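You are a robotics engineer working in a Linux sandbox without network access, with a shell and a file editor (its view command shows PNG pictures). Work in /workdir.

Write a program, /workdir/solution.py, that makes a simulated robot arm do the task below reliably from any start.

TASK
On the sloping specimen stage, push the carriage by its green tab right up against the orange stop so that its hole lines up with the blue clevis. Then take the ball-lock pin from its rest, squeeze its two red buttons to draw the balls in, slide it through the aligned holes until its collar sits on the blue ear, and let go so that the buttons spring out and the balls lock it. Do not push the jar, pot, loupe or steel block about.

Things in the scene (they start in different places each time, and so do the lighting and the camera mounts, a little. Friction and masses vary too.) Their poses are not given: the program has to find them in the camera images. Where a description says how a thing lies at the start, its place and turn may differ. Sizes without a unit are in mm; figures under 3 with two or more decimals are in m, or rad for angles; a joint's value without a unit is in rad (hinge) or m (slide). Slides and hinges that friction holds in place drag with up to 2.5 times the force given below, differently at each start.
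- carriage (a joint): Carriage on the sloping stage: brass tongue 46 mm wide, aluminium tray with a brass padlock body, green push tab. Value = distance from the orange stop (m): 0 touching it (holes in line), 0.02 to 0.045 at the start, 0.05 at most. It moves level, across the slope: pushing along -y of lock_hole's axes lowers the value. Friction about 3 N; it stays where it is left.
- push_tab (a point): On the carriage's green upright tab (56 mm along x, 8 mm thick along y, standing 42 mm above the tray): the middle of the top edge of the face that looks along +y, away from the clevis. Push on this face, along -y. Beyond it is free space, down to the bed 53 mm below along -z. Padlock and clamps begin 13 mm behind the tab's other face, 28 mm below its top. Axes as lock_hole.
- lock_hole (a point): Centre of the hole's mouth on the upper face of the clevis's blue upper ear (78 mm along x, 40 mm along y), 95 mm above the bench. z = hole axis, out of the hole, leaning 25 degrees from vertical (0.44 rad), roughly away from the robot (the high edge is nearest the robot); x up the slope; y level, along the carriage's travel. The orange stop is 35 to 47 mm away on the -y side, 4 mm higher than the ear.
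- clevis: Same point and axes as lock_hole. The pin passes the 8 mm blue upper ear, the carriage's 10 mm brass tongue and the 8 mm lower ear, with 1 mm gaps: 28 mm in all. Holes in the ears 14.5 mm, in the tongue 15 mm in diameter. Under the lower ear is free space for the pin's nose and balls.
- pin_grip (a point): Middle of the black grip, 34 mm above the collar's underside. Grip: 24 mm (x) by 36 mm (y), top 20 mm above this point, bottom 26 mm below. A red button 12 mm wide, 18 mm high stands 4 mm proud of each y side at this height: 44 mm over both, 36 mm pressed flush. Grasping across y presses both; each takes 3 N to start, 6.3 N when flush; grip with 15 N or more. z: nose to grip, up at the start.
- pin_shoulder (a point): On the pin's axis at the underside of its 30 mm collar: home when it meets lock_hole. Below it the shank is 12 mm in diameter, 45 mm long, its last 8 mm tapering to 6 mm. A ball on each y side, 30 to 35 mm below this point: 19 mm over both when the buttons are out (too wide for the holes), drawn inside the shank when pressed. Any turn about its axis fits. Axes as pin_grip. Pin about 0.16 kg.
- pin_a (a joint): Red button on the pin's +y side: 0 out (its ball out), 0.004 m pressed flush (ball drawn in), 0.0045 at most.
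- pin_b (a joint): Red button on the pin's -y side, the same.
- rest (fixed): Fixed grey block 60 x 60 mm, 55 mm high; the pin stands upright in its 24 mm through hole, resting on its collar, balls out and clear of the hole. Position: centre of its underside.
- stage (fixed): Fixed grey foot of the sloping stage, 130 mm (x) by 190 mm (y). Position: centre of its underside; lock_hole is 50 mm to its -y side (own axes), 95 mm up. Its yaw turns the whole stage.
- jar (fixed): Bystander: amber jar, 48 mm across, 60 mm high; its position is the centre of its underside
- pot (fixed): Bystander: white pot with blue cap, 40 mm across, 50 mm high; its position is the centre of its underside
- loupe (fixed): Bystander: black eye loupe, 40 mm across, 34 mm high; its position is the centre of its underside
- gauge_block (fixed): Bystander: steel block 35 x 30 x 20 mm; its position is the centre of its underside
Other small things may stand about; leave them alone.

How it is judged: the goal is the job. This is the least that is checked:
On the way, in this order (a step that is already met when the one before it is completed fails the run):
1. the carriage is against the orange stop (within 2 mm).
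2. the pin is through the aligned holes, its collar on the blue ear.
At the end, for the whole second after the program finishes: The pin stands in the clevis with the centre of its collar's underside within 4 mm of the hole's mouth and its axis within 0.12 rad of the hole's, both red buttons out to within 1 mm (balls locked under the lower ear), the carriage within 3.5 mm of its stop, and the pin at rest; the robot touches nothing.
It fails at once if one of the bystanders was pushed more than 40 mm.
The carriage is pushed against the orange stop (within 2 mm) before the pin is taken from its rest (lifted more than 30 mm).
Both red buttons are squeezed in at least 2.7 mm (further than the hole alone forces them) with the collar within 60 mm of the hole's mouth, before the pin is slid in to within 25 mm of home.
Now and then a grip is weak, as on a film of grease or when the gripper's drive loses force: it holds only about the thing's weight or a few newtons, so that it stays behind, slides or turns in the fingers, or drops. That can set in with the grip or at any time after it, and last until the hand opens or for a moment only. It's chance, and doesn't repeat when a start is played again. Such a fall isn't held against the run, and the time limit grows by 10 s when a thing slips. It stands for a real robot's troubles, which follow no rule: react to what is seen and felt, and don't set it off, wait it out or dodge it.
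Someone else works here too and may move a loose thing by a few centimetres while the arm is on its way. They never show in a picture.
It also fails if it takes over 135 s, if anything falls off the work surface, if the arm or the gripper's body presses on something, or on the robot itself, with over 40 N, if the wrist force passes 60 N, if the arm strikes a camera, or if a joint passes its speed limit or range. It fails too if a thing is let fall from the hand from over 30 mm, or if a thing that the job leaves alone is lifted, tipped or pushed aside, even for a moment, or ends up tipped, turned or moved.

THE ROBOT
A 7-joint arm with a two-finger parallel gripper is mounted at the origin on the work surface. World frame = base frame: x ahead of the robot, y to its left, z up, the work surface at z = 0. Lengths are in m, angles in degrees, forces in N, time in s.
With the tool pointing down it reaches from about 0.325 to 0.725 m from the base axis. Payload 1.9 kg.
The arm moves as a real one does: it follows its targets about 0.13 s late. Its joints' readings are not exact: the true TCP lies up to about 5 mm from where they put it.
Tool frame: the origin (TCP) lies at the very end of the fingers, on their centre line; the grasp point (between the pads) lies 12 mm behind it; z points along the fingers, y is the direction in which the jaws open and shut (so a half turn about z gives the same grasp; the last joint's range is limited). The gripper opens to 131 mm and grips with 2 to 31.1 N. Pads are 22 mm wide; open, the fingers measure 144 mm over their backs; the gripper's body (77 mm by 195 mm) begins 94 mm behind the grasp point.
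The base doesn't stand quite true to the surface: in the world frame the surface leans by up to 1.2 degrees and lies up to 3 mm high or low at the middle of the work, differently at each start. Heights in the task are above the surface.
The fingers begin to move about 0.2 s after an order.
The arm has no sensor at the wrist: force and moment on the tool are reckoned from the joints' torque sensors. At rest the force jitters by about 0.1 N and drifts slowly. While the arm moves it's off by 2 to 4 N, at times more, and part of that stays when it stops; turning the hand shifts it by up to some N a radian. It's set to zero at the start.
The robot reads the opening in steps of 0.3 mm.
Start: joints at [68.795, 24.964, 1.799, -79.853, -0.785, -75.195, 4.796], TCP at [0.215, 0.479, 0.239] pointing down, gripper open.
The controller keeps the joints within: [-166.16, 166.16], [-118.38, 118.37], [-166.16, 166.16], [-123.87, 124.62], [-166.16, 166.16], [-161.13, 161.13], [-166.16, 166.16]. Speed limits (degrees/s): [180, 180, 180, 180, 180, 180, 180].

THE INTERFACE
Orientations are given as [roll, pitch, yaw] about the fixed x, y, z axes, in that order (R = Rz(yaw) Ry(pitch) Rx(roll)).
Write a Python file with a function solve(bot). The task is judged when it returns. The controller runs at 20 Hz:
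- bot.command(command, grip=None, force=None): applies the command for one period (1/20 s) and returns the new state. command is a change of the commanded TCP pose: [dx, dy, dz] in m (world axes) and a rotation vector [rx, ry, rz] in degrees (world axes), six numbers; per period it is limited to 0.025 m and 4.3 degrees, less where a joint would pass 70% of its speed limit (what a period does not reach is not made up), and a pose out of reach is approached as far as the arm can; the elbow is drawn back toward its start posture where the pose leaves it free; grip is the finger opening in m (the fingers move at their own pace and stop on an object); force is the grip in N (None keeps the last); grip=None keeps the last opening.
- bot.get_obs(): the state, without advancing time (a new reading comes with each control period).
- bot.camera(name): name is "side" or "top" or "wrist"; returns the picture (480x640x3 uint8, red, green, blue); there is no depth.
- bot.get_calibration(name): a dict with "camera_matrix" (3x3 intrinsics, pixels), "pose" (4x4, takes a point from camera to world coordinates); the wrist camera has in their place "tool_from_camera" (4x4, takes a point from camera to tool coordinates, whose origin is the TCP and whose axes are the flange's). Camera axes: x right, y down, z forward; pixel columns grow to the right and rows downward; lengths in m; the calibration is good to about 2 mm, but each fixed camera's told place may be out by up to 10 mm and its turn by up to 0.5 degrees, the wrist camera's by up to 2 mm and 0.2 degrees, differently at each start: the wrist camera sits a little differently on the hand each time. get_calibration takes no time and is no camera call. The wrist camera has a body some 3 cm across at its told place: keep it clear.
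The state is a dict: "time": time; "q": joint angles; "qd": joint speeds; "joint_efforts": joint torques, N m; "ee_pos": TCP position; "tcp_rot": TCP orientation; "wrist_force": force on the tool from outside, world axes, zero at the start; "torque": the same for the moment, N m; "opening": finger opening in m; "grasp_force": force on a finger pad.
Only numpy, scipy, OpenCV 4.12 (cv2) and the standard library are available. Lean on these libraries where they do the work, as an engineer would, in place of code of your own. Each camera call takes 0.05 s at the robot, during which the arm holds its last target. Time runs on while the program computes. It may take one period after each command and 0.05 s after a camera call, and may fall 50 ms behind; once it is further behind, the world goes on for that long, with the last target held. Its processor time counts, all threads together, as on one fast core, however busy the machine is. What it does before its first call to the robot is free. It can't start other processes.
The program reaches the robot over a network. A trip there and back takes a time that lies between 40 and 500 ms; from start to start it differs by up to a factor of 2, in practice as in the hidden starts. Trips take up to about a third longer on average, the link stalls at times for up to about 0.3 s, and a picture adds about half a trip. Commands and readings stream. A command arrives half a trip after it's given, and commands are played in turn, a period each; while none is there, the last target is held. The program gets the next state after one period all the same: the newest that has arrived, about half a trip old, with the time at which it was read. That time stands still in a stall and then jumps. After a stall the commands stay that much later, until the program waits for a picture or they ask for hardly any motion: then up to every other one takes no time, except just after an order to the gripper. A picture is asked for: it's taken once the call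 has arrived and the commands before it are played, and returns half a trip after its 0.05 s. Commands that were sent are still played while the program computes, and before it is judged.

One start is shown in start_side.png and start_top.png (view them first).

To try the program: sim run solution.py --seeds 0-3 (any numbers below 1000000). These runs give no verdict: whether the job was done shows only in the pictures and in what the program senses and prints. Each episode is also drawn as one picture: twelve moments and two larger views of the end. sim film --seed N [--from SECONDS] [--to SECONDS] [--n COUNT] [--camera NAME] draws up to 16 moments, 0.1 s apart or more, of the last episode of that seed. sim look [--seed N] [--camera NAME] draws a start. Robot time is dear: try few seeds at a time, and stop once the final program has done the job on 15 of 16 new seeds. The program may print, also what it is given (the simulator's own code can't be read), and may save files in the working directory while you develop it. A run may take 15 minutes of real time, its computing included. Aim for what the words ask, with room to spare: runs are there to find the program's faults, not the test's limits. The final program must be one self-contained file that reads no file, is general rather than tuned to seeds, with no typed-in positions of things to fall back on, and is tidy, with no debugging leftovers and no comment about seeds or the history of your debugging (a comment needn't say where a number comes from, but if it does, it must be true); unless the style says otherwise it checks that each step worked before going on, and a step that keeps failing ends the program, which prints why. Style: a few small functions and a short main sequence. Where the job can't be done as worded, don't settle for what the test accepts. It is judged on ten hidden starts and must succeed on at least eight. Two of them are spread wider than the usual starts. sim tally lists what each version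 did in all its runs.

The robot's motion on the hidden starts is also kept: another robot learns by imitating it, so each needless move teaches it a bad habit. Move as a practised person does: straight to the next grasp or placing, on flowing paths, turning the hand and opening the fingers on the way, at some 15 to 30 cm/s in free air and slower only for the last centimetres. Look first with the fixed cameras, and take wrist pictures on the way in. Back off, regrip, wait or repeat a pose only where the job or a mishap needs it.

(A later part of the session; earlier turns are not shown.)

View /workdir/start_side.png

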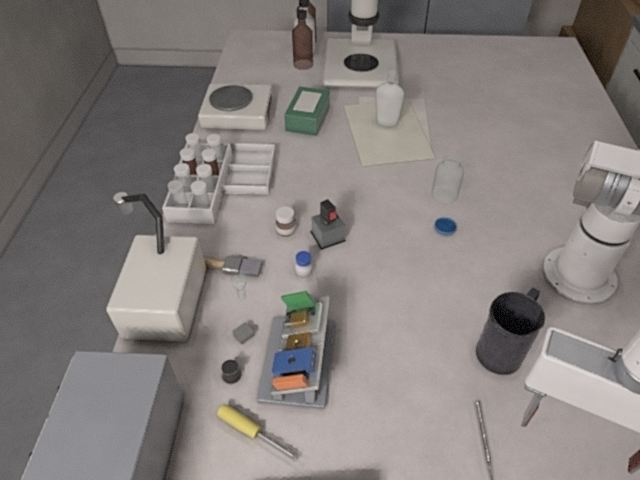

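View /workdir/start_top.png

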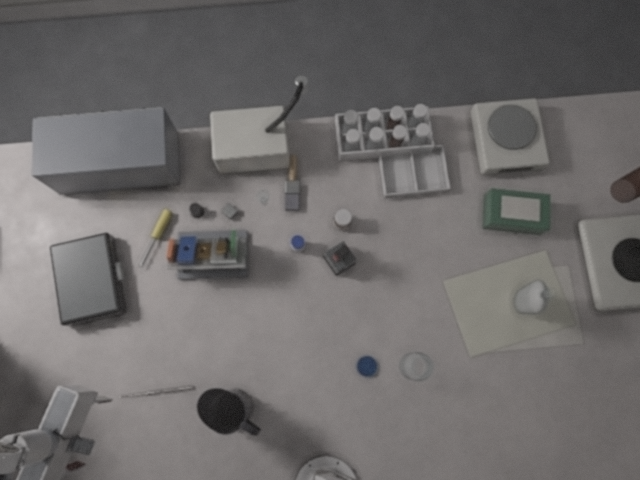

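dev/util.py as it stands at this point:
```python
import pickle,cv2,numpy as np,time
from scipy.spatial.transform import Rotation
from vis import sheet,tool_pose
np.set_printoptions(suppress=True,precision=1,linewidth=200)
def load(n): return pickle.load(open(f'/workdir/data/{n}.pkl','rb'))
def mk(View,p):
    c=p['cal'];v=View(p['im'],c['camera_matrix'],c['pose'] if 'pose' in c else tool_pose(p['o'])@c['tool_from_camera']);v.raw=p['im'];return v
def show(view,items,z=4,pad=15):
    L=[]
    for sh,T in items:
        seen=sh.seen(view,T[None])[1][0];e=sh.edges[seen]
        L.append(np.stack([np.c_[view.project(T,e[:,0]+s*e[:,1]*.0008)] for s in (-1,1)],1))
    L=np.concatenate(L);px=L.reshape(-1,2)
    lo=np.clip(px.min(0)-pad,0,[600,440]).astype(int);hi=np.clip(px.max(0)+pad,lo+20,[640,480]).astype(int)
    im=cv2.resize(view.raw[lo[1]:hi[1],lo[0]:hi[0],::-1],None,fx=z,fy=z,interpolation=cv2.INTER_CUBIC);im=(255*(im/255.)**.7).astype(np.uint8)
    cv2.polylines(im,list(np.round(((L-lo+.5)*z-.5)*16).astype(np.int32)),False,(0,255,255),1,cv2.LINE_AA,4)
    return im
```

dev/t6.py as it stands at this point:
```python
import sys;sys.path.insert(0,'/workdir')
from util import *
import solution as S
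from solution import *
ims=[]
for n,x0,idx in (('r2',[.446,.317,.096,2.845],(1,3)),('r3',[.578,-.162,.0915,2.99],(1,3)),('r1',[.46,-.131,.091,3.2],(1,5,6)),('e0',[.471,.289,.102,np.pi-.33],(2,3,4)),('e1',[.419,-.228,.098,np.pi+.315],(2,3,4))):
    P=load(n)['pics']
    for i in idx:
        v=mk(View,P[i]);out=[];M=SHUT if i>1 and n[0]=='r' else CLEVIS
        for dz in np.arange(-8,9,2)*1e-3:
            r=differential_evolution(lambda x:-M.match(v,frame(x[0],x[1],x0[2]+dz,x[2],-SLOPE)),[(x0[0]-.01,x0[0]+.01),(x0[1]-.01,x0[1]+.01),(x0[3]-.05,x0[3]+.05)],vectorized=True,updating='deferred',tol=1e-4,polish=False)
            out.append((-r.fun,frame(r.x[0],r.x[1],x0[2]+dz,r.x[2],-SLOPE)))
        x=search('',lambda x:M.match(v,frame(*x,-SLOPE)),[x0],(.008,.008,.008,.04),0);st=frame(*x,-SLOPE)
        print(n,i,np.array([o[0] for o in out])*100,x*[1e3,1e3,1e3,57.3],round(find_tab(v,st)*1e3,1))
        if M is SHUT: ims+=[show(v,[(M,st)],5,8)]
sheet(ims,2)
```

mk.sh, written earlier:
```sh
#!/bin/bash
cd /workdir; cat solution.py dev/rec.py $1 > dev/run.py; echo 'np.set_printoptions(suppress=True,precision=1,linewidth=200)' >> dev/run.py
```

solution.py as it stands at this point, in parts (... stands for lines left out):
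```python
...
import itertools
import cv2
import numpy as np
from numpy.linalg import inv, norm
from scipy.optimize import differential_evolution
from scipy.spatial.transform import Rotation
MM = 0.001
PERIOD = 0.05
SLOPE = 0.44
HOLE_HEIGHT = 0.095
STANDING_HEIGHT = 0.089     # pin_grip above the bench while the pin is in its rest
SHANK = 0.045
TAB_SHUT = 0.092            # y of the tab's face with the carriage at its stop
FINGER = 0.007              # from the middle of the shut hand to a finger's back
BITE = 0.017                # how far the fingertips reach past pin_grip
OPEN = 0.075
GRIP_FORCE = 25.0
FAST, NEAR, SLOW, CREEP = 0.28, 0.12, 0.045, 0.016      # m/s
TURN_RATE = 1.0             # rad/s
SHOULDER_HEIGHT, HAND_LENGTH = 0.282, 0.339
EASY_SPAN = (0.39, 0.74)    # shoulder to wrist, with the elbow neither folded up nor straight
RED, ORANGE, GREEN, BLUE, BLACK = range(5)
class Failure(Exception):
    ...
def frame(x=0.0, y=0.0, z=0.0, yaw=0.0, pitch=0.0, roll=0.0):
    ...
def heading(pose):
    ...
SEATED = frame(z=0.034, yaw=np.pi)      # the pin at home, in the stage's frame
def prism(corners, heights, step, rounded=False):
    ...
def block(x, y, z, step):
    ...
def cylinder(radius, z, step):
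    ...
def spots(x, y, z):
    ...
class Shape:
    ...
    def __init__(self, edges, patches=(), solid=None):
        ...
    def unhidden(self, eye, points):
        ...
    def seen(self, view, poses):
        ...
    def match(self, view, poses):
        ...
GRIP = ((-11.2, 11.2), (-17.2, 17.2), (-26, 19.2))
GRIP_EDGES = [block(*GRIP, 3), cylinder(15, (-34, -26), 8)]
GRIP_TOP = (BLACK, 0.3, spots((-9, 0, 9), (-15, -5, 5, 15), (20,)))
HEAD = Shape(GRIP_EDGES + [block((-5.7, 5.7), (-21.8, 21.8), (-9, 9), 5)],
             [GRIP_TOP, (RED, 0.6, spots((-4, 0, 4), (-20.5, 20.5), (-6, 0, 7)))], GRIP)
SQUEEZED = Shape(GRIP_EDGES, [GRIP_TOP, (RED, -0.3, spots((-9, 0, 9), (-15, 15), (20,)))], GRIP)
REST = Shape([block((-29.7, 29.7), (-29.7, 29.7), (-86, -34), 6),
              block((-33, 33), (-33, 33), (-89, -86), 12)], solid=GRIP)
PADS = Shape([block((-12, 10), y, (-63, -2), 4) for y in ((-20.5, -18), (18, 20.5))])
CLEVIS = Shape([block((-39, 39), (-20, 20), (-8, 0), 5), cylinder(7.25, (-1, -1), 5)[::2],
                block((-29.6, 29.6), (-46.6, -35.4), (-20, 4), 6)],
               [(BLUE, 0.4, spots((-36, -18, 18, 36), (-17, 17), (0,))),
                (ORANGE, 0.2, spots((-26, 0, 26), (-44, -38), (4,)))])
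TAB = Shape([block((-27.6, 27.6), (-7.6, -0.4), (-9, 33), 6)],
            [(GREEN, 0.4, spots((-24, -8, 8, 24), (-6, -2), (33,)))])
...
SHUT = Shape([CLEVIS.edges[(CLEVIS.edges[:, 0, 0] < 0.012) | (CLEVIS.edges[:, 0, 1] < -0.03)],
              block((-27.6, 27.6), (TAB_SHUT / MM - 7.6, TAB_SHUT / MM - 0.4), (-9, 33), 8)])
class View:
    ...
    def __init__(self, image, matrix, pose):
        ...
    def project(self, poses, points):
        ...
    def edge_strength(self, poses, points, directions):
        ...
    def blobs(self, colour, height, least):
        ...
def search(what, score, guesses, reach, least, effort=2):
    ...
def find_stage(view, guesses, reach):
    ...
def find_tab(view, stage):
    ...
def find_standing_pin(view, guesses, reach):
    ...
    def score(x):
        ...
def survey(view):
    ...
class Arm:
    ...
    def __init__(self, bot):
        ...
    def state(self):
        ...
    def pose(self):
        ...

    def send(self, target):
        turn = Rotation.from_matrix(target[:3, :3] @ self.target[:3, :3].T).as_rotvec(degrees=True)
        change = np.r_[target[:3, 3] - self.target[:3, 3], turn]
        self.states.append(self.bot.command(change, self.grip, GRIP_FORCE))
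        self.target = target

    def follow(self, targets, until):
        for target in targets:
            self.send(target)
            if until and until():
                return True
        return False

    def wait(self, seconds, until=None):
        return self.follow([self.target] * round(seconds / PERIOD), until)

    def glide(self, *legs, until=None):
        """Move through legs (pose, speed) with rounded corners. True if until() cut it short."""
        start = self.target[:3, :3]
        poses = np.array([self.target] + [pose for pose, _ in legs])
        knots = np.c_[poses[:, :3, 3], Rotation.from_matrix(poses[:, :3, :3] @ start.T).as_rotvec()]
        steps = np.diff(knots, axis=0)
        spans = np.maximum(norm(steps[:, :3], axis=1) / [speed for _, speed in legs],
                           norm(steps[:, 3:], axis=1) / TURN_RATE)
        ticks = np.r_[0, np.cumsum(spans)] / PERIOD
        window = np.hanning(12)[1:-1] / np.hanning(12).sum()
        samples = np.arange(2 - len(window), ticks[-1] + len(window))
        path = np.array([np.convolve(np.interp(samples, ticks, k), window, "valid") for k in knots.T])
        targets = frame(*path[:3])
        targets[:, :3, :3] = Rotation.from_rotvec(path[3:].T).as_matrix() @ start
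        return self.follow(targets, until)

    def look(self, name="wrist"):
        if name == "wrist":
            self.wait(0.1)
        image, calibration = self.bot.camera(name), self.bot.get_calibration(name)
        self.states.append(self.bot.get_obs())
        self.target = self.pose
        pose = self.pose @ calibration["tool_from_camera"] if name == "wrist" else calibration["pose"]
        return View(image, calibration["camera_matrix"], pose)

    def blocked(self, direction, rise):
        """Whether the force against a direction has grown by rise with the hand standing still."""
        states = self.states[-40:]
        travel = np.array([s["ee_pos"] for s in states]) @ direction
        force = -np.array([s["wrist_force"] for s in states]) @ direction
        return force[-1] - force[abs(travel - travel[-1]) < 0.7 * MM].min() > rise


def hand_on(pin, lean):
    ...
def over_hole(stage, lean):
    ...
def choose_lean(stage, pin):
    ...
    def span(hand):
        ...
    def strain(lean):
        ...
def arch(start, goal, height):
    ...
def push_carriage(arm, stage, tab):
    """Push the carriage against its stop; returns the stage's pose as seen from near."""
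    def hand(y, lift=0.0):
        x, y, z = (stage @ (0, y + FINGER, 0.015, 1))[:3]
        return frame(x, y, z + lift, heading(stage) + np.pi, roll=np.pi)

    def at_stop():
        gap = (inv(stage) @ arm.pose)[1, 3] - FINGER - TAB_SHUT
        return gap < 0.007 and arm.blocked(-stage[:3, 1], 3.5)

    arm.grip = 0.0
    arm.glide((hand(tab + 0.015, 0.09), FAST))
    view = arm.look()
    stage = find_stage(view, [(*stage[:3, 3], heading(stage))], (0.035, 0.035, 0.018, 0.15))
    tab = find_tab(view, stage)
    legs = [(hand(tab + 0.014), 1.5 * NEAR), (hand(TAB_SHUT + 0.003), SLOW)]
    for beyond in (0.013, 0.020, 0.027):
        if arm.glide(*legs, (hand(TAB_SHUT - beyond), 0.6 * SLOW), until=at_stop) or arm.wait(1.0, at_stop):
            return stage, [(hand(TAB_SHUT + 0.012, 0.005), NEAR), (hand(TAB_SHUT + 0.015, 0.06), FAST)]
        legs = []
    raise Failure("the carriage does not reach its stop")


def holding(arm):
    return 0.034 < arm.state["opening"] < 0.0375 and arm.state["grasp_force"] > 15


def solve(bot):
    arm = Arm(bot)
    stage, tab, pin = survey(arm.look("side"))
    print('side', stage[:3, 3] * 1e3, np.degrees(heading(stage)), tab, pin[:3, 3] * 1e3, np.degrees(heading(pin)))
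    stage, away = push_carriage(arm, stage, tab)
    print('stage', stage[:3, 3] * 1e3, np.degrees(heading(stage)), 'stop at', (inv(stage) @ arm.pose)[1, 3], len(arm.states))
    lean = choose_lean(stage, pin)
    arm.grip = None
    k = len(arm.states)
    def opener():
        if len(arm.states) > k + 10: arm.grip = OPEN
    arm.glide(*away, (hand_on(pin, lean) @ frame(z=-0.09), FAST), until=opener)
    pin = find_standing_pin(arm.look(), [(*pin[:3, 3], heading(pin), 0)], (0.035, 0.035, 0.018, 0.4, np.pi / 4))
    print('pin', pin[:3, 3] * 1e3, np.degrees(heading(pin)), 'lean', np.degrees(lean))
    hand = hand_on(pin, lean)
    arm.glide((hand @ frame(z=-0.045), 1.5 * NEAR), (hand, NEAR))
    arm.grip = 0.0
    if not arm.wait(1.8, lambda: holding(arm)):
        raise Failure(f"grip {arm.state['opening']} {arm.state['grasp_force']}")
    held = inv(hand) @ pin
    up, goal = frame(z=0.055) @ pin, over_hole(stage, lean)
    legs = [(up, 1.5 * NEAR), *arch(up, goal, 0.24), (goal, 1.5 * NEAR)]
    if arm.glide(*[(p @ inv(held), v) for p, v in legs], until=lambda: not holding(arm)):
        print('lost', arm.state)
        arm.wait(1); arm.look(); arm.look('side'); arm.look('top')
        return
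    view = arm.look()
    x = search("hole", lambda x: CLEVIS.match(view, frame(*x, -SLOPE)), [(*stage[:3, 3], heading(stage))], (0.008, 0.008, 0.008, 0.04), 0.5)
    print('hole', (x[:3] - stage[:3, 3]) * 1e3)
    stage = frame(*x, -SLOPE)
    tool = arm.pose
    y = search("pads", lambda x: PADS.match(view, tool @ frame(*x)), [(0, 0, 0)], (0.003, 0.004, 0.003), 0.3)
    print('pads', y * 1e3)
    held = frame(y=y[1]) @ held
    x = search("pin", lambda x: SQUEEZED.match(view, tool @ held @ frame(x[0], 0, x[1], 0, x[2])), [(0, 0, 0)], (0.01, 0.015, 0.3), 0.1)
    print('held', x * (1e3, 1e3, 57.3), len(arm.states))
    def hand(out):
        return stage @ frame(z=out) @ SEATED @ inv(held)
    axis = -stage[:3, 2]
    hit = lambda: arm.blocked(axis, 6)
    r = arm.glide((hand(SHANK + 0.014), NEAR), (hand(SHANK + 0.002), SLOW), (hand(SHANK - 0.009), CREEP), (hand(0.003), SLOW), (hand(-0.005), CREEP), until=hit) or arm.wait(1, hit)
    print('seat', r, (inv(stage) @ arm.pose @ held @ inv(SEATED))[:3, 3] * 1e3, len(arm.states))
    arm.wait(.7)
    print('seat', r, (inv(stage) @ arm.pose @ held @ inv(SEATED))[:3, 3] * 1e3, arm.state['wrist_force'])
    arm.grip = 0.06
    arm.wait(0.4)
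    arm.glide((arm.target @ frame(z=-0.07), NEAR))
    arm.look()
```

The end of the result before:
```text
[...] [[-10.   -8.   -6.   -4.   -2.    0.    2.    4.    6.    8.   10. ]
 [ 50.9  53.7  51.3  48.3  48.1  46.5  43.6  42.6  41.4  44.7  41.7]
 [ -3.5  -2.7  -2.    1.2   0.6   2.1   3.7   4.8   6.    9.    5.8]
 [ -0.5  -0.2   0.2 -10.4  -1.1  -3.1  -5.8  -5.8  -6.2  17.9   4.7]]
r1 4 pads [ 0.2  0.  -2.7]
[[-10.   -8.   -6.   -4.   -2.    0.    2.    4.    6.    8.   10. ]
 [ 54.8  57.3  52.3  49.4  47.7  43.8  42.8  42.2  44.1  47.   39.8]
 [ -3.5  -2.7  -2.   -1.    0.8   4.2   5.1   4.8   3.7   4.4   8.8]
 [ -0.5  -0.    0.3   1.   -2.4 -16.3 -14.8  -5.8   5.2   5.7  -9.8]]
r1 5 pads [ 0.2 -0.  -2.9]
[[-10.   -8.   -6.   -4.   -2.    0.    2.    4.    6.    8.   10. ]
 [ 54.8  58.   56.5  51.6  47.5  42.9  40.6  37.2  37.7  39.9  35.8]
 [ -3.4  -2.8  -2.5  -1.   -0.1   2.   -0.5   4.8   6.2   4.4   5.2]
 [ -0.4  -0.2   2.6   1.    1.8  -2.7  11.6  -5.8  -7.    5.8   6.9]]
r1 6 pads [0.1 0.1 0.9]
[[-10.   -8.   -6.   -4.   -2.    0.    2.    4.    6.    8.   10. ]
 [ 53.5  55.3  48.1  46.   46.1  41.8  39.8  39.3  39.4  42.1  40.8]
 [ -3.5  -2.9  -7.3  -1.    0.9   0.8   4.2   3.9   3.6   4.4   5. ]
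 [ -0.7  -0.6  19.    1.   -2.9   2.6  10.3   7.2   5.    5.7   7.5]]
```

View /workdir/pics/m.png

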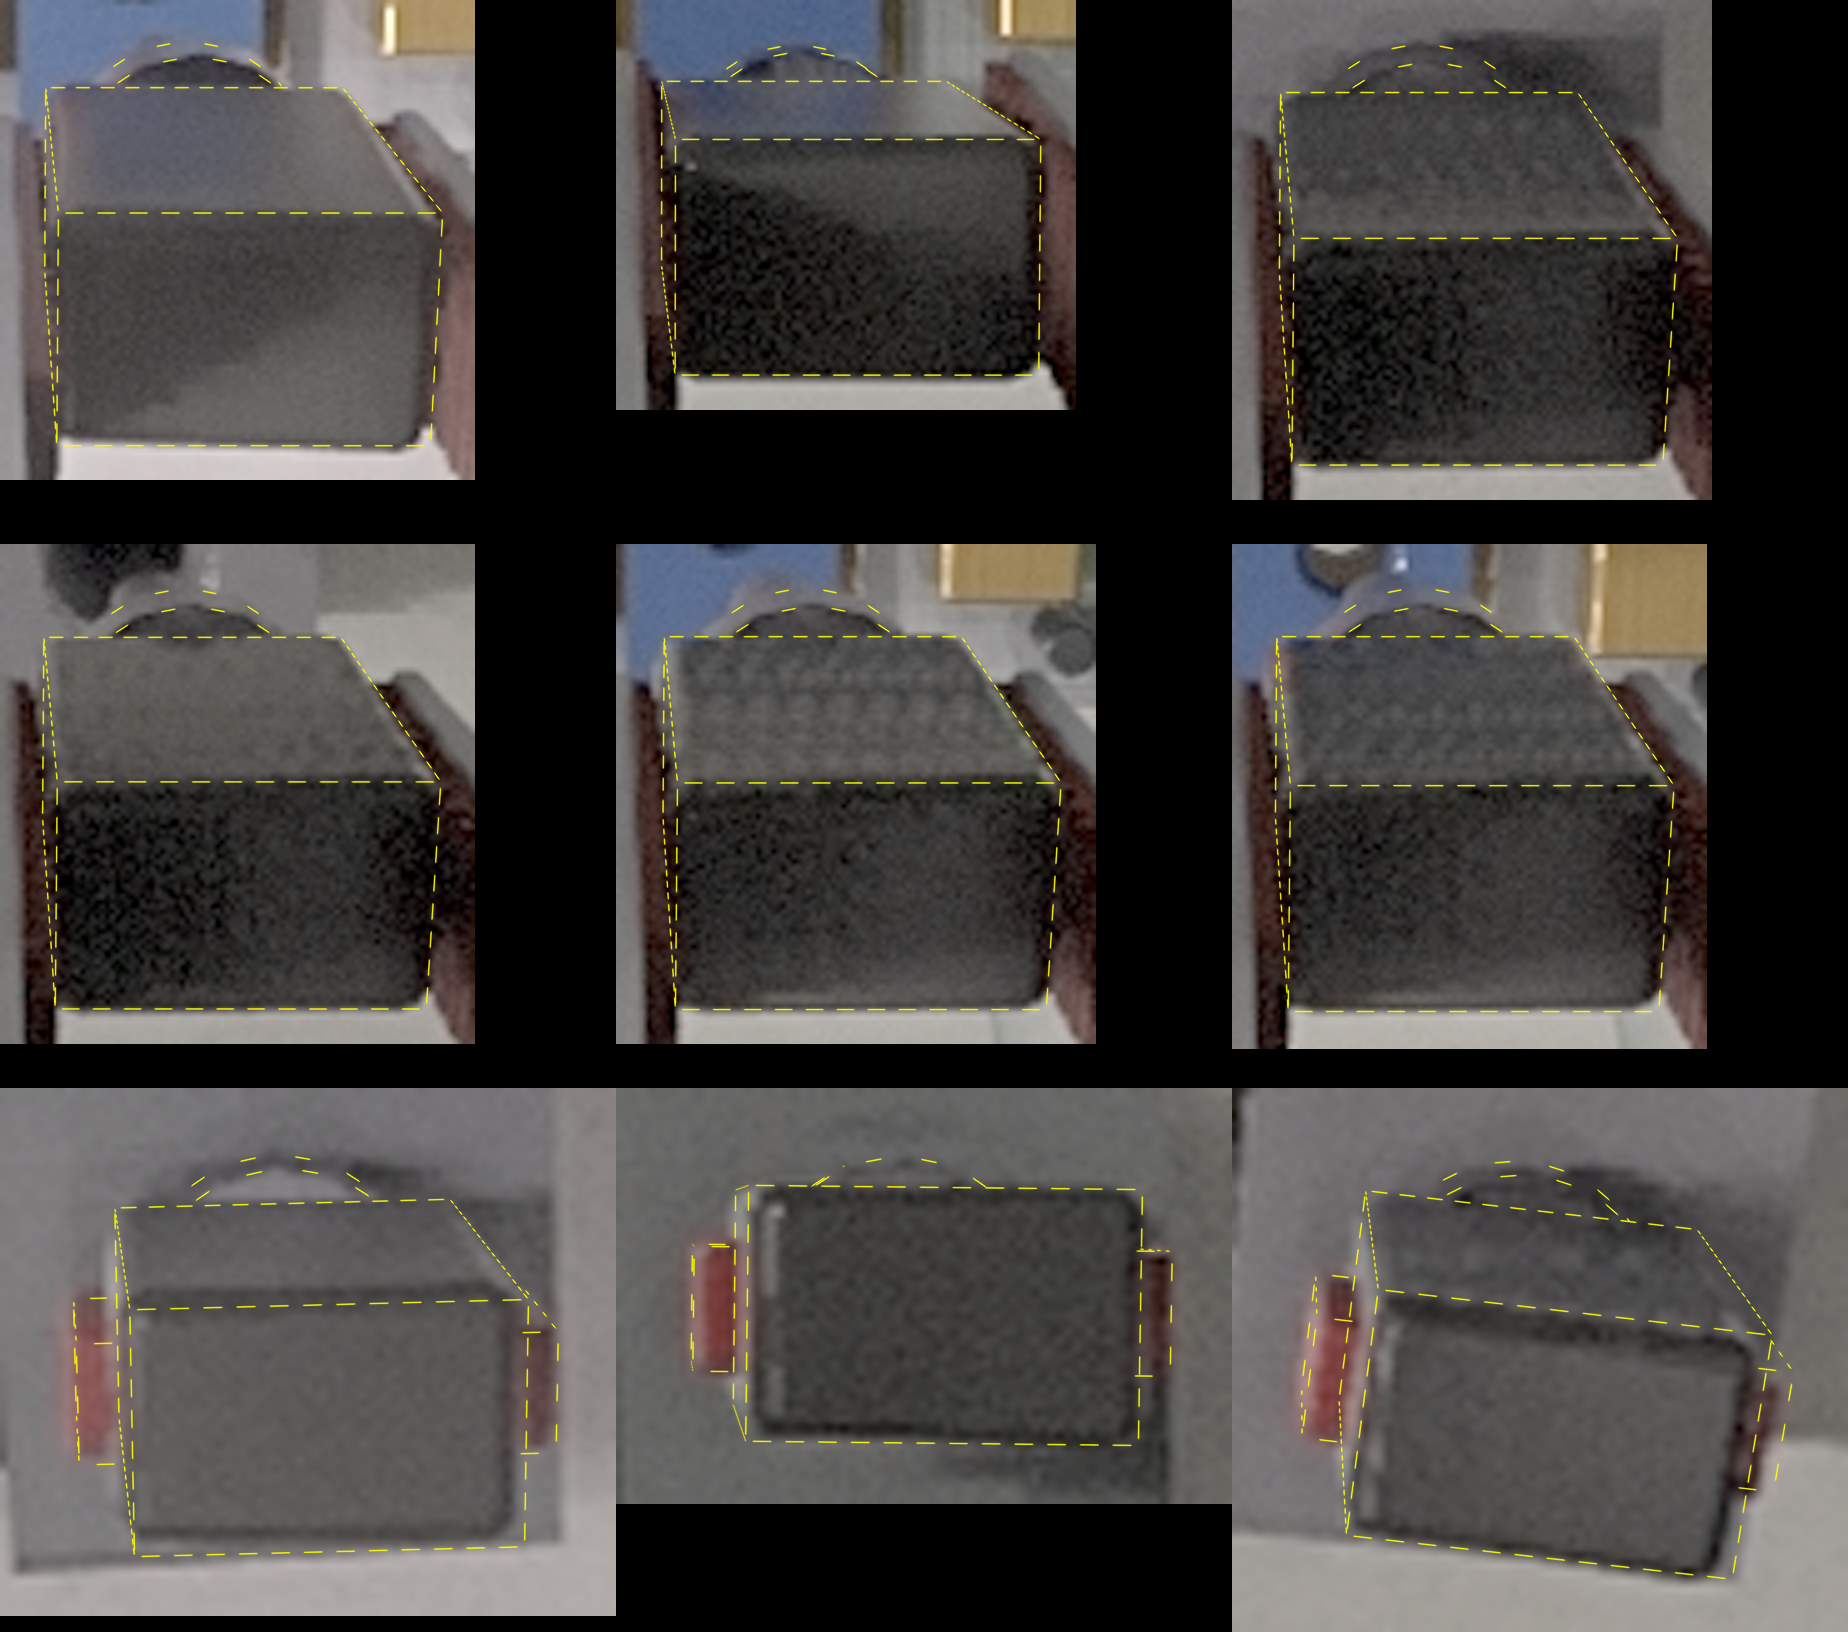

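```bash
cd /workdir; python3 - <<'E'
s=open('solution.py').read()
a=s.index("    def follow(");b=s.index("    def look(")
s=s[:a]+'''    def wait(self, seconds, until=None):
        """Hold the pose. True if until() cut it short."""
        for _ in range(round(seconds / PERIOD)):
            self.send(self.target)
            if until and until():
                return True
        return False

    def glide(self, *legs, until=None):
        """Move through legs (pose, speed[, opening]) with rounded corners. True if until() cut it short."""
        start = self.target[:3, :3]
        poses = np.array([self.target] + [leg[0] for leg in legs])
        knots = np.c_[poses[:, :3, 3], Rotation.from_matrix(poses[:, :3, :3] @ start.T).as_rotvec()]
        steps = np.diff(knots, axis=0)
        spans = np.maximum(norm(steps[:, :3], axis=1) / [leg[1] for leg in legs],
                           norm(steps[:, 3:], axis=1) / TURN_RATE)
        ticks = np.r_[0, np.cumsum(spans)] / PERIOD
        window = np.hanning(12)[1:-1] / np.hanning(12).sum()
        samples = np.arange(2 - len(window), ticks[-1] + len(window))
        path = np.array([np.convolve(np.interp(samples, ticks, k), window, "valid") for k in knots.T])
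        targets = frame(*path[:3])
        targets[:, :3, :3] = Rotation.from_rotvec(path[3:].T).as_matrix() @ start
        for tick, target in zip(samples + len(window) / 2, targets):
            for begin, leg in zip(ticks, legs):
                if len(leg) > 2 and tick >= begin:
                    self.grip = leg[2]
            self.send(target)
            if until and until():
                return True
        return False

'''+s[b:]
a=s.index("    arm.grip = None\n");b=s.index("    pin = find_standing_pin(arm.look()")
s=s[:a]+"    arm.glide(*away, (hand_on(pin, lean) @ frame(z=-0.09), FAST, OPEN))\n"+s[b:]
a=s.index("    view = arm.look()\n    x = search(\"hole\"")
s=s[:a]+'''    view = arm.look()
    x = search("hole", lambda x: SHUT.match(view, frame(*x, -SLOPE)), [(*stage[:3, 3], heading(stage))], (0.008, 0.008, 0.009, 0.04), 0.2, effort=3)
    print('hole', (x[:3] - stage[:3, 3]) * 1e3)
    stage = frame(*x, -SLOPE)
    tool = arm.pose
    y = search("pads", lambda x: PADS.match(view, tool @ frame(*x)), [(0, 0, 0)], (0.003, 0.004, 0.003), 0.2)
    print('pads', y * 1e3)
    held = frame(y=y[1]) @ held
    x = search("pin", lambda x: SQUEEZED.match(view, tool @ held @ frame(x[0], 0, x[1], 0, x[2])), [(0, 0, 0)], (0.005, 0.009, 0.04), 0.1)
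    print('held', x * (1e3, 1e3, 57.3), len(arm.states))
    held = held @ frame(x[0], 0, x[1], 0, x[2])
    def hand(out):
        return stage @ frame(z=out) @ SEATED @ inv(held)
    axis = -stage[:3, 2]
    hit = lambda: arm.blocked(axis, 5)
    r = arm.glide((hand(SHANK + 0.014), NEAR), (hand(SHANK + 0.002), SLOW), (hand(SHANK - 0.009), CREEP), (hand(0.003), SLOW), (hand(-0.004), CREEP), until=hit) or arm.wait(.9, hit)
    print('seat', r, (inv(stage) @ arm.pose @ held @ inv(SEATED))[:3, 3] * 1e3, len(arm.states))
    if not r:
        r = arm.glide((hand(-0.009), CREEP), until=hit) or arm.wait(.9, hit)
        print('seat', r, (inv(stage) @ arm.pose @ held @ inv(SEATED))[:3, 3] * 1e3, len(arm.states))
    here = arm.pose
    arm.glide((here, SLOW), (here @ frame(z=-0.0004), 0.002, 0.06), (here @ frame(z=-0.07), 1.5 * NEAR))
    arm.look()
'''
open('solution.py','w').write(s)
E
dev/mk.sh; sim run dev/run.py --seeds 6-11
```

```text
seed 6: ran (21.53 s, 0.82 s of it while the program computed)
  peaks (forces smoothed over 0.04 s; joint_speed as a share of its limit): {'wrist_N': 20.04, 'joint_speed': 0.27}
  printed:
    side [429.9 152.2  95.1] 175.6286762300551 0.13658271666059615 [ 618.7 -109.    89.4] 5.835470151721531
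    stage [430.  151.8  90.9] 174.77940920879945 stop at 0.10396011198805921 111
    pin [ 621.2 -118.7   93.3] 7.992579673024835 lean 0.0
    hole [ 0.3 -5.1  7.8]
    pads [-0.2  0.5  0.4]
    held [-2.4 -5.  -0.9] 239
    seat True [ 0.1 -0.3 -0.8] 299
    saved r 4
seed 7: ran (21.59 s, 0.95 s of it while the program computed)
  peaks (forces smoothed over 0.04 s; joint_speed as a share of its limit): {'wrist_N': 20.67, 'joint_speed': 0.24}
  printed:
    side [ 540.8 -193.3   94.6] 167.37151778033027 0.11968466935805153 [571.  104.8  88.2] -2.9202238176845814
    stage [ 541.1 -204.9   94.8] 169.42483783034982 stop at 0.09781318386863858 163
    pin [573.3 101.1  99.6] -5.257454311865765 lean 8.021409131831525
    lost {'time': 16.375, 'q': array([ 15.1,  36.2,   0.4, -90.3,  -4.2, -46. ,  23.3]), 'qd': array([ 0.3,  0.2, -0.3,  0.1, -0.3,  0.5, -0.8]), 'joint_efforts': array([  1.6, -26.1,  -1.8,   8.1,  -0. ,   0.6,  -0.1]), 'ee_pos': array([0.6, 0.1, 0.1]), 'tcp_rot': array([-180. ,   -8. ,   -5.2]), 'wrist_force': array([-1.1, -2. ,  2.4]), 'torque': array([-0.2,  0.1, -0.1]), 'grasp_force': 10.820986032485962, 'opening': 0.035894}
    saved r 5
seed 8: ran (22.92 s, 0.92 s of it while the program computed)
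  peaks (forces smoothed over 0.04 s; joint_speed as a share of its limit): {'wrist_N': 20.59, 'joint_speed': 0.22}
  printed:
    side [465.8 183.3  95.8] -168.49681004385624 0.11808204078526197 [ 553.5 -127.2   89.1] -16.621495019881568
    stage [469.5 199.   84.7] -168.36437603720495 stop at 0.10501635328598775 109
    pin [ 562.2 -116.4   91.1] -19.59839067001698 lean 0.0
    hole [ 2.8 -4.3  9. ]
    pads [-0.5 -0.9 -1.1]
    held [-1.4 -2.4  0.9] 242
    seat True [ 0.1 -0.1  3. ] 301
    saved r 7
seed 9: ran (21.76 s, 0.8 s of it while the program computed)
  peaks (forces smoothed over 0.04 s; joint_speed as a share of its limit): {'wrist_N': 22.79, 'joint_speed': 0.31}
  printed:
    side [562.7 -44.7  95.4] -167.7217504182795 0.12713034404090437 [588.8 149.7  88.8] -21.7620533477879
    stage [556.8 -68.4  87.2] -169.5085755322292 stop at 0.10085436437407258 125
    pin [593.1 126.6  89.2] -21.369011203708727 lean 3.437746770784939
    hole [ 3.1 -3.   5.7]
    pads [ 0.4  0.7 -2.5]
    held [-2.3  3.2  1.4] 257
    seat True [-0.5  0.1  6.8] 310
    saved r 6
seed 10: ran (24.06 s, 0.7 s of it while the program computed)
  peaks (forces smoothed over 0.04 s; joint_speed as a share of its limit): {'wrist_N': 16.26, 'joint_speed': 0.48}
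  printed:
    side [610.6 325.4  94.2] 165.48935901960252 0.1282650382235563 [ 509.5 -152.4   89.2] 5.537778695689693
    stage [618.3 315.4  98.2] 166.10129741672083 stop at 0.10111915485691542 111
    pin [ 509.6 -170.4   90.4] 11.223311791816187 lean 24.064227395494576
    hole [-0.6  0.2 -1. ]
    pads [ 0.3 -1.5  0.5]
    held [ 1.2  0.3 -2.3] 264
    seat True [-0.6  0.3  1.8] 329
    saved r 9
seed 11: ran (21.04 s, 0.57 s of it while the program computed)
  peaks (forces smoothed over 0.04 s; joint_speed as a share of its limit): {'wrist_N': 20.06, 'joint_speed': 0.2}
  printed:
    side [420.9 333.4  95.1] 160.78574361778035 0.11692909553717523 [ 563.7 -159.    89.6] -27.970070478331166
    stage [415.5 334.   88.8] 161.26186339533456 stop at 0.09662858859358836 94
    pin [ 553.8 -162.    91.7] -30.608875103152325 lean 0.0
    hole [-3.   1.6 -2.1]
    pads [-1.3  0.6 -1.9]
    held [-2.7 -4.5 -0.4] 246
    seat True [-0.6 -0.5  2.3] 302
    saved r 8
seed 6 drawn, picture: /workdir/pics/film_13_6.png
seed 7 drawn, picture: /workdir/pics/film_13_7.png
seed 8 drawn, picture: /workdir/pics/film_13_8.png
seed 9 drawn, picture: /workdir/pics/film_13_9.png
seed 10 drawn, picture: /workdir/pics/film_13_10.png
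seed 11 drawn, picture: /workdir/pics/film_13_11.png
6 run
```

```bash
cd /workdir/dev; python3 - <<'E'
from util import *
d=load('r5')
for i in range(len(d['log'])-34,len(d['log'])):
    o=d['log'][i][2];print(i,o['time'],o['ee_pos']*1e3,o['wrist_force'],round(o['opening']*1e3,1),round(o['grasp_force'],1))
for k in (4,6,7,8,9):
    L=[l[2] for l in load(f'r{k}')['log']];g=np.array([o['grasp_force'] for o in L]);j=np.nonzero(g>1)[0];print(k,np.round(g[j[0]:j[-1]+1:4],1))
ims=[cv2.resize(load(f'r{k}')['pics'][-1 if k!=5 else 3]['im'][150:350,250:500,::-1],None,fx=2.5,fy=2.5,interpolation=cv2.INTER_CUBIC) for k in range(4,10)]
sheet(ims,3)
E
cat > t6.py <<'E'
import sys;sys.path.insert(0,'/workdir')
from util import *
from solution import *
ims=[]
for n,x0 in (('r4',[.430,.147,.0987,3.05]),('r7',[.472,.195,.0937,3.345]),('r6',[.560,-.071,.093,3.325]),('r8',[.4125,.335,.087,2.815])):
    P=load(n)['pics']
    v=mk(View,P[1]);out=[];M=CLEVIS
    for dz in np.arange(-12,9,2)*1e-3:
        r=differential_evolution(lambda x:-M.match(v,frame(x[0],x[1],x0[2]+dz,x[2],-SLOPE)),[(x0[0]-.015,x0[0]+.015),(x0[1]-.015,x0[1]+.015),(x0[3]-.05,x0[3]+.05)],vectorized=True,updating='deferred',tol=1e-4,polish=False)
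        out.append((-r.fun,frame(r.x[0],r.x[1],x0[2]+dz,r.x[2],-SLOPE)))
    print(n,np.array([o[0] for o in out])*100)
    ims+=[show(v,[(M,s)],5,8) for s in (max(out,key=lambda o:o[0])[1],out[6][1])]
sheet(ims,4,'/workdir/pics/m1.png')
E
python3 t6.py
```

View /workdir/pics/m.png

View /workdir/pics/m1.png

```text
245 15.8333 [575.9 101.5  83.2] [-1.7 -1.2  1.2] 75.1 0.0
246 15.8833 [575.8 101.6  83.1] [-1.7 -0.9  1.5] 75.1 0.0
247 15.9333 [575.7 101.6  83. ] [-1.6 -1.   1.8] 73.4 0.0
248 15.9583 [575.7 101.6  83. ] [-1.2 -1.5  1.8] 70.4 0.0
249 15.9833 [575.6 101.5  82.9] [-0.6 -1.8  1.8] 66.3 0.0
250 16.0333 [575.5 101.5  82.8] [-0.8 -1.8  1.6] 56.7 0.0
251 16.0833 [575.4 101.2  82.7] [-1.5 -3.4  2.9] 46.6 1.4
252 16.1333 [575.5 101.2  82.8] [-1.3 -0.2  0.7] 36.2 11.4
253 16.1833 [575.5 101.3  82.8] [-1.3 -0.3  1.8] 35.9 24.9
254 16.275 [575.5 101.3  82.9] [-1.4 -0.5  1.8] 35.9 24.9
255 16.325 [575.5 101.3  82.9] [-1.5 -0.7  2. ] 35.9 24.9
256 16.375 [575.7 101.4  82.8] [-1.1 -2.   2.4] 35.9 10.8
257 16.425 [575.7 101.4  82.8] [-0.7 -2.1  2. ] 35.9 9.3
258 16.4833 [575.7 101.4  82.8] [-0.8 -2.   2.1] 35.9 9.1
259 16.5333 [575.7 101.4  82.7] [-1.  -2.   2.1] 35.9 9.1
260 16.5583 [575.7 101.4  82.7] [-1.  -1.9  2.1] 35.9 9.1
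261 16.6 [575.7 101.4  82.7] [-1.2 -1.9  2. ] 35.9 9.1
262 16.65 [575.7 101.4  82.7] [-1.1 -2.   2. ] 35.9 9.1
263 16.7167 [575.7 101.4  82.7] [-1.  -2.1  1.8] 35.9 9.1
264 16.7667 [575.7 101.4  82.7] [-1.  -2.2  1.8] 35.9 9.1
265 16.825 [575.7 101.4  82.7] [-0.8 -2.3  1.8] 35.9 9.1
266 16.875 [575.7 101.4  82.7] [-0.8 -2.3  1.7] 35.9 9.1
267 16.925 [575.7 101.4  82.7] [-0.9 -2.3  1.3] 35.9 9.1
268 16.975 [575.7 101.5  82.7] [-0.6 -2.6  0.9] 35.9 9.1
269 17.025 [575.4 101.7  82.8] [-0.4 -3.  -1.1] 35.9 9.1
270 17.05 [575.2 101.8  82.8] [-0.1 -2.5 -0.9] 35.9 9.1
271 17.1 [575.  102.   83.2] [-0.2 -2.3 -1.1] 35.9 9.1
272 17.15 [575.2 102.   83.7] [-1.2 -2.8 -1. ] 35.9 9.1
273 17.2083 [575.3 102.   84. ] [-0.5 -2.  -0.6] 35.9 9.1
274 17.2583 [575.3 102.   84.2] [-0.3 -2.2 -0.4] 35.9 9.1
275 17.2833 [575.3 102.   84.3] [-0.2 -2.7 -0.2] 35.9 9.1
276 17.3333 [575.4 102.   84.4] [-1.3 -2.6 -0.3] 35.9 9.1
277 17.3833 [575.5 102.   84.6] [-1.  -2.1 -0.5] 35.9 9.1
278 17.4583 [575.5 101.9  84.7] [-1.  -2.3 -1.1] 35.9 9.1
4 [ 1.7  3.4  3.4  3.4  3.4  3.4  4.3  6.7  8.6  9.8  9.4  4.2  0.   0.   0.   0.   0.   0.   0.   0.   0.   0.   0.   0.   0.   0.  24.9 24.9 24.9 24.9 24.9 24.9 24.9 24.9 24.9 24.9 24.9 24.9 24.9
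 24.9 24.9 24.9 24.9 24.9 24.9 24.9 24.9 24.9 24.9 24.9 24.9 24.9 24.9 24.9 24.9 24.9 24.9 24.9]
6 [ 1.6  2.2  2.2  2.2  2.2  3.3  6.2  8.2  9.   5.5  0.   0.   0.   0.   0.   0.   0.   0.   0.   0.   0.   0.   0.   0.   0.   0.  24.9 24.9 24.9 24.9 24.9 24.9 24.9 24.9 24.9 24.9 24.9 24.9 24.9
 24.9 24.9 24.9 24.9 24.9 24.9 24.9 24.9 24.9 24.9 24.9 24.9 24.9 25.  25.  25.  25.   5.5]
7 [ 1.4  3.8  3.8  3.7  4.7  6.6  8.6  9.2  9.2  9.   4.4  0.   0.   0.   0.   0.   0.   0.   0.   0.   0.   0.   0.   0.   0.   1.4 24.9 24.9 24.9 24.9 24.9 24.9 25.  25.  25.  25.  25.  25.  25.
 25.  25.  25.  25.  25.  25.  25.  25.  25.  25.  25.  25.  25.  25.  25.  25.  25.  25.  25.  25.   4.2]
8 [ 1.4  2.5  2.6  2.5  4.6  6.8  7.6  7.9  3.2  0.   0.   0.   0.   0.   0.   0.   0.   0.   0.   0.   0.   0.   0.   0.   0.   0.  25.  25.  25.  25.  25.  25.  25.  25.  25.  25.  25.  25.  25.
 25.  25.  25.  25.  25.  25.  25.  25.  25.  25.  25.  25.  25.  25.  25.  25.  25.  25.  25.  25.  25.   5.9]
9 [ 2.1  3.4  3.4  3.4  3.4  3.4  5.3  6.5  6.8  7.   6.9  6.4  0.4  0.   0.   0.   0.   0.   0.   0.   0.   0.   0.   0.   0.   0.   0.   0.   0.  25.  25.  25.  25.  25.  25.  25.  25.  25.  25.
 25.  25.  25.  25.  25.  25.  25.  25.  25.  25.  25.  25.  25.  25.  25.  25.  25.  25.  25.  25.  25.  25.  25.  25.  25.  25.  25.   3.6]
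r4 [ 96.5  99.3 100.7 100.5  99.1  99.2 102.  102.4  99.5  94.   86.9]
r7 [ 92.3  93.5  93.7  93.7  94.6  99.1 103.  104.4 103.6 100.5  95.3]
r6 [82.5 84.9 86.6 86.8 87.  89.3 93.1 95.  94.9 93.9 91.6]
r8 [ 99.1 101.2 102.5 103.6 105.4 106.9 109.8 111.6 110.4 105.8  98.9]
```

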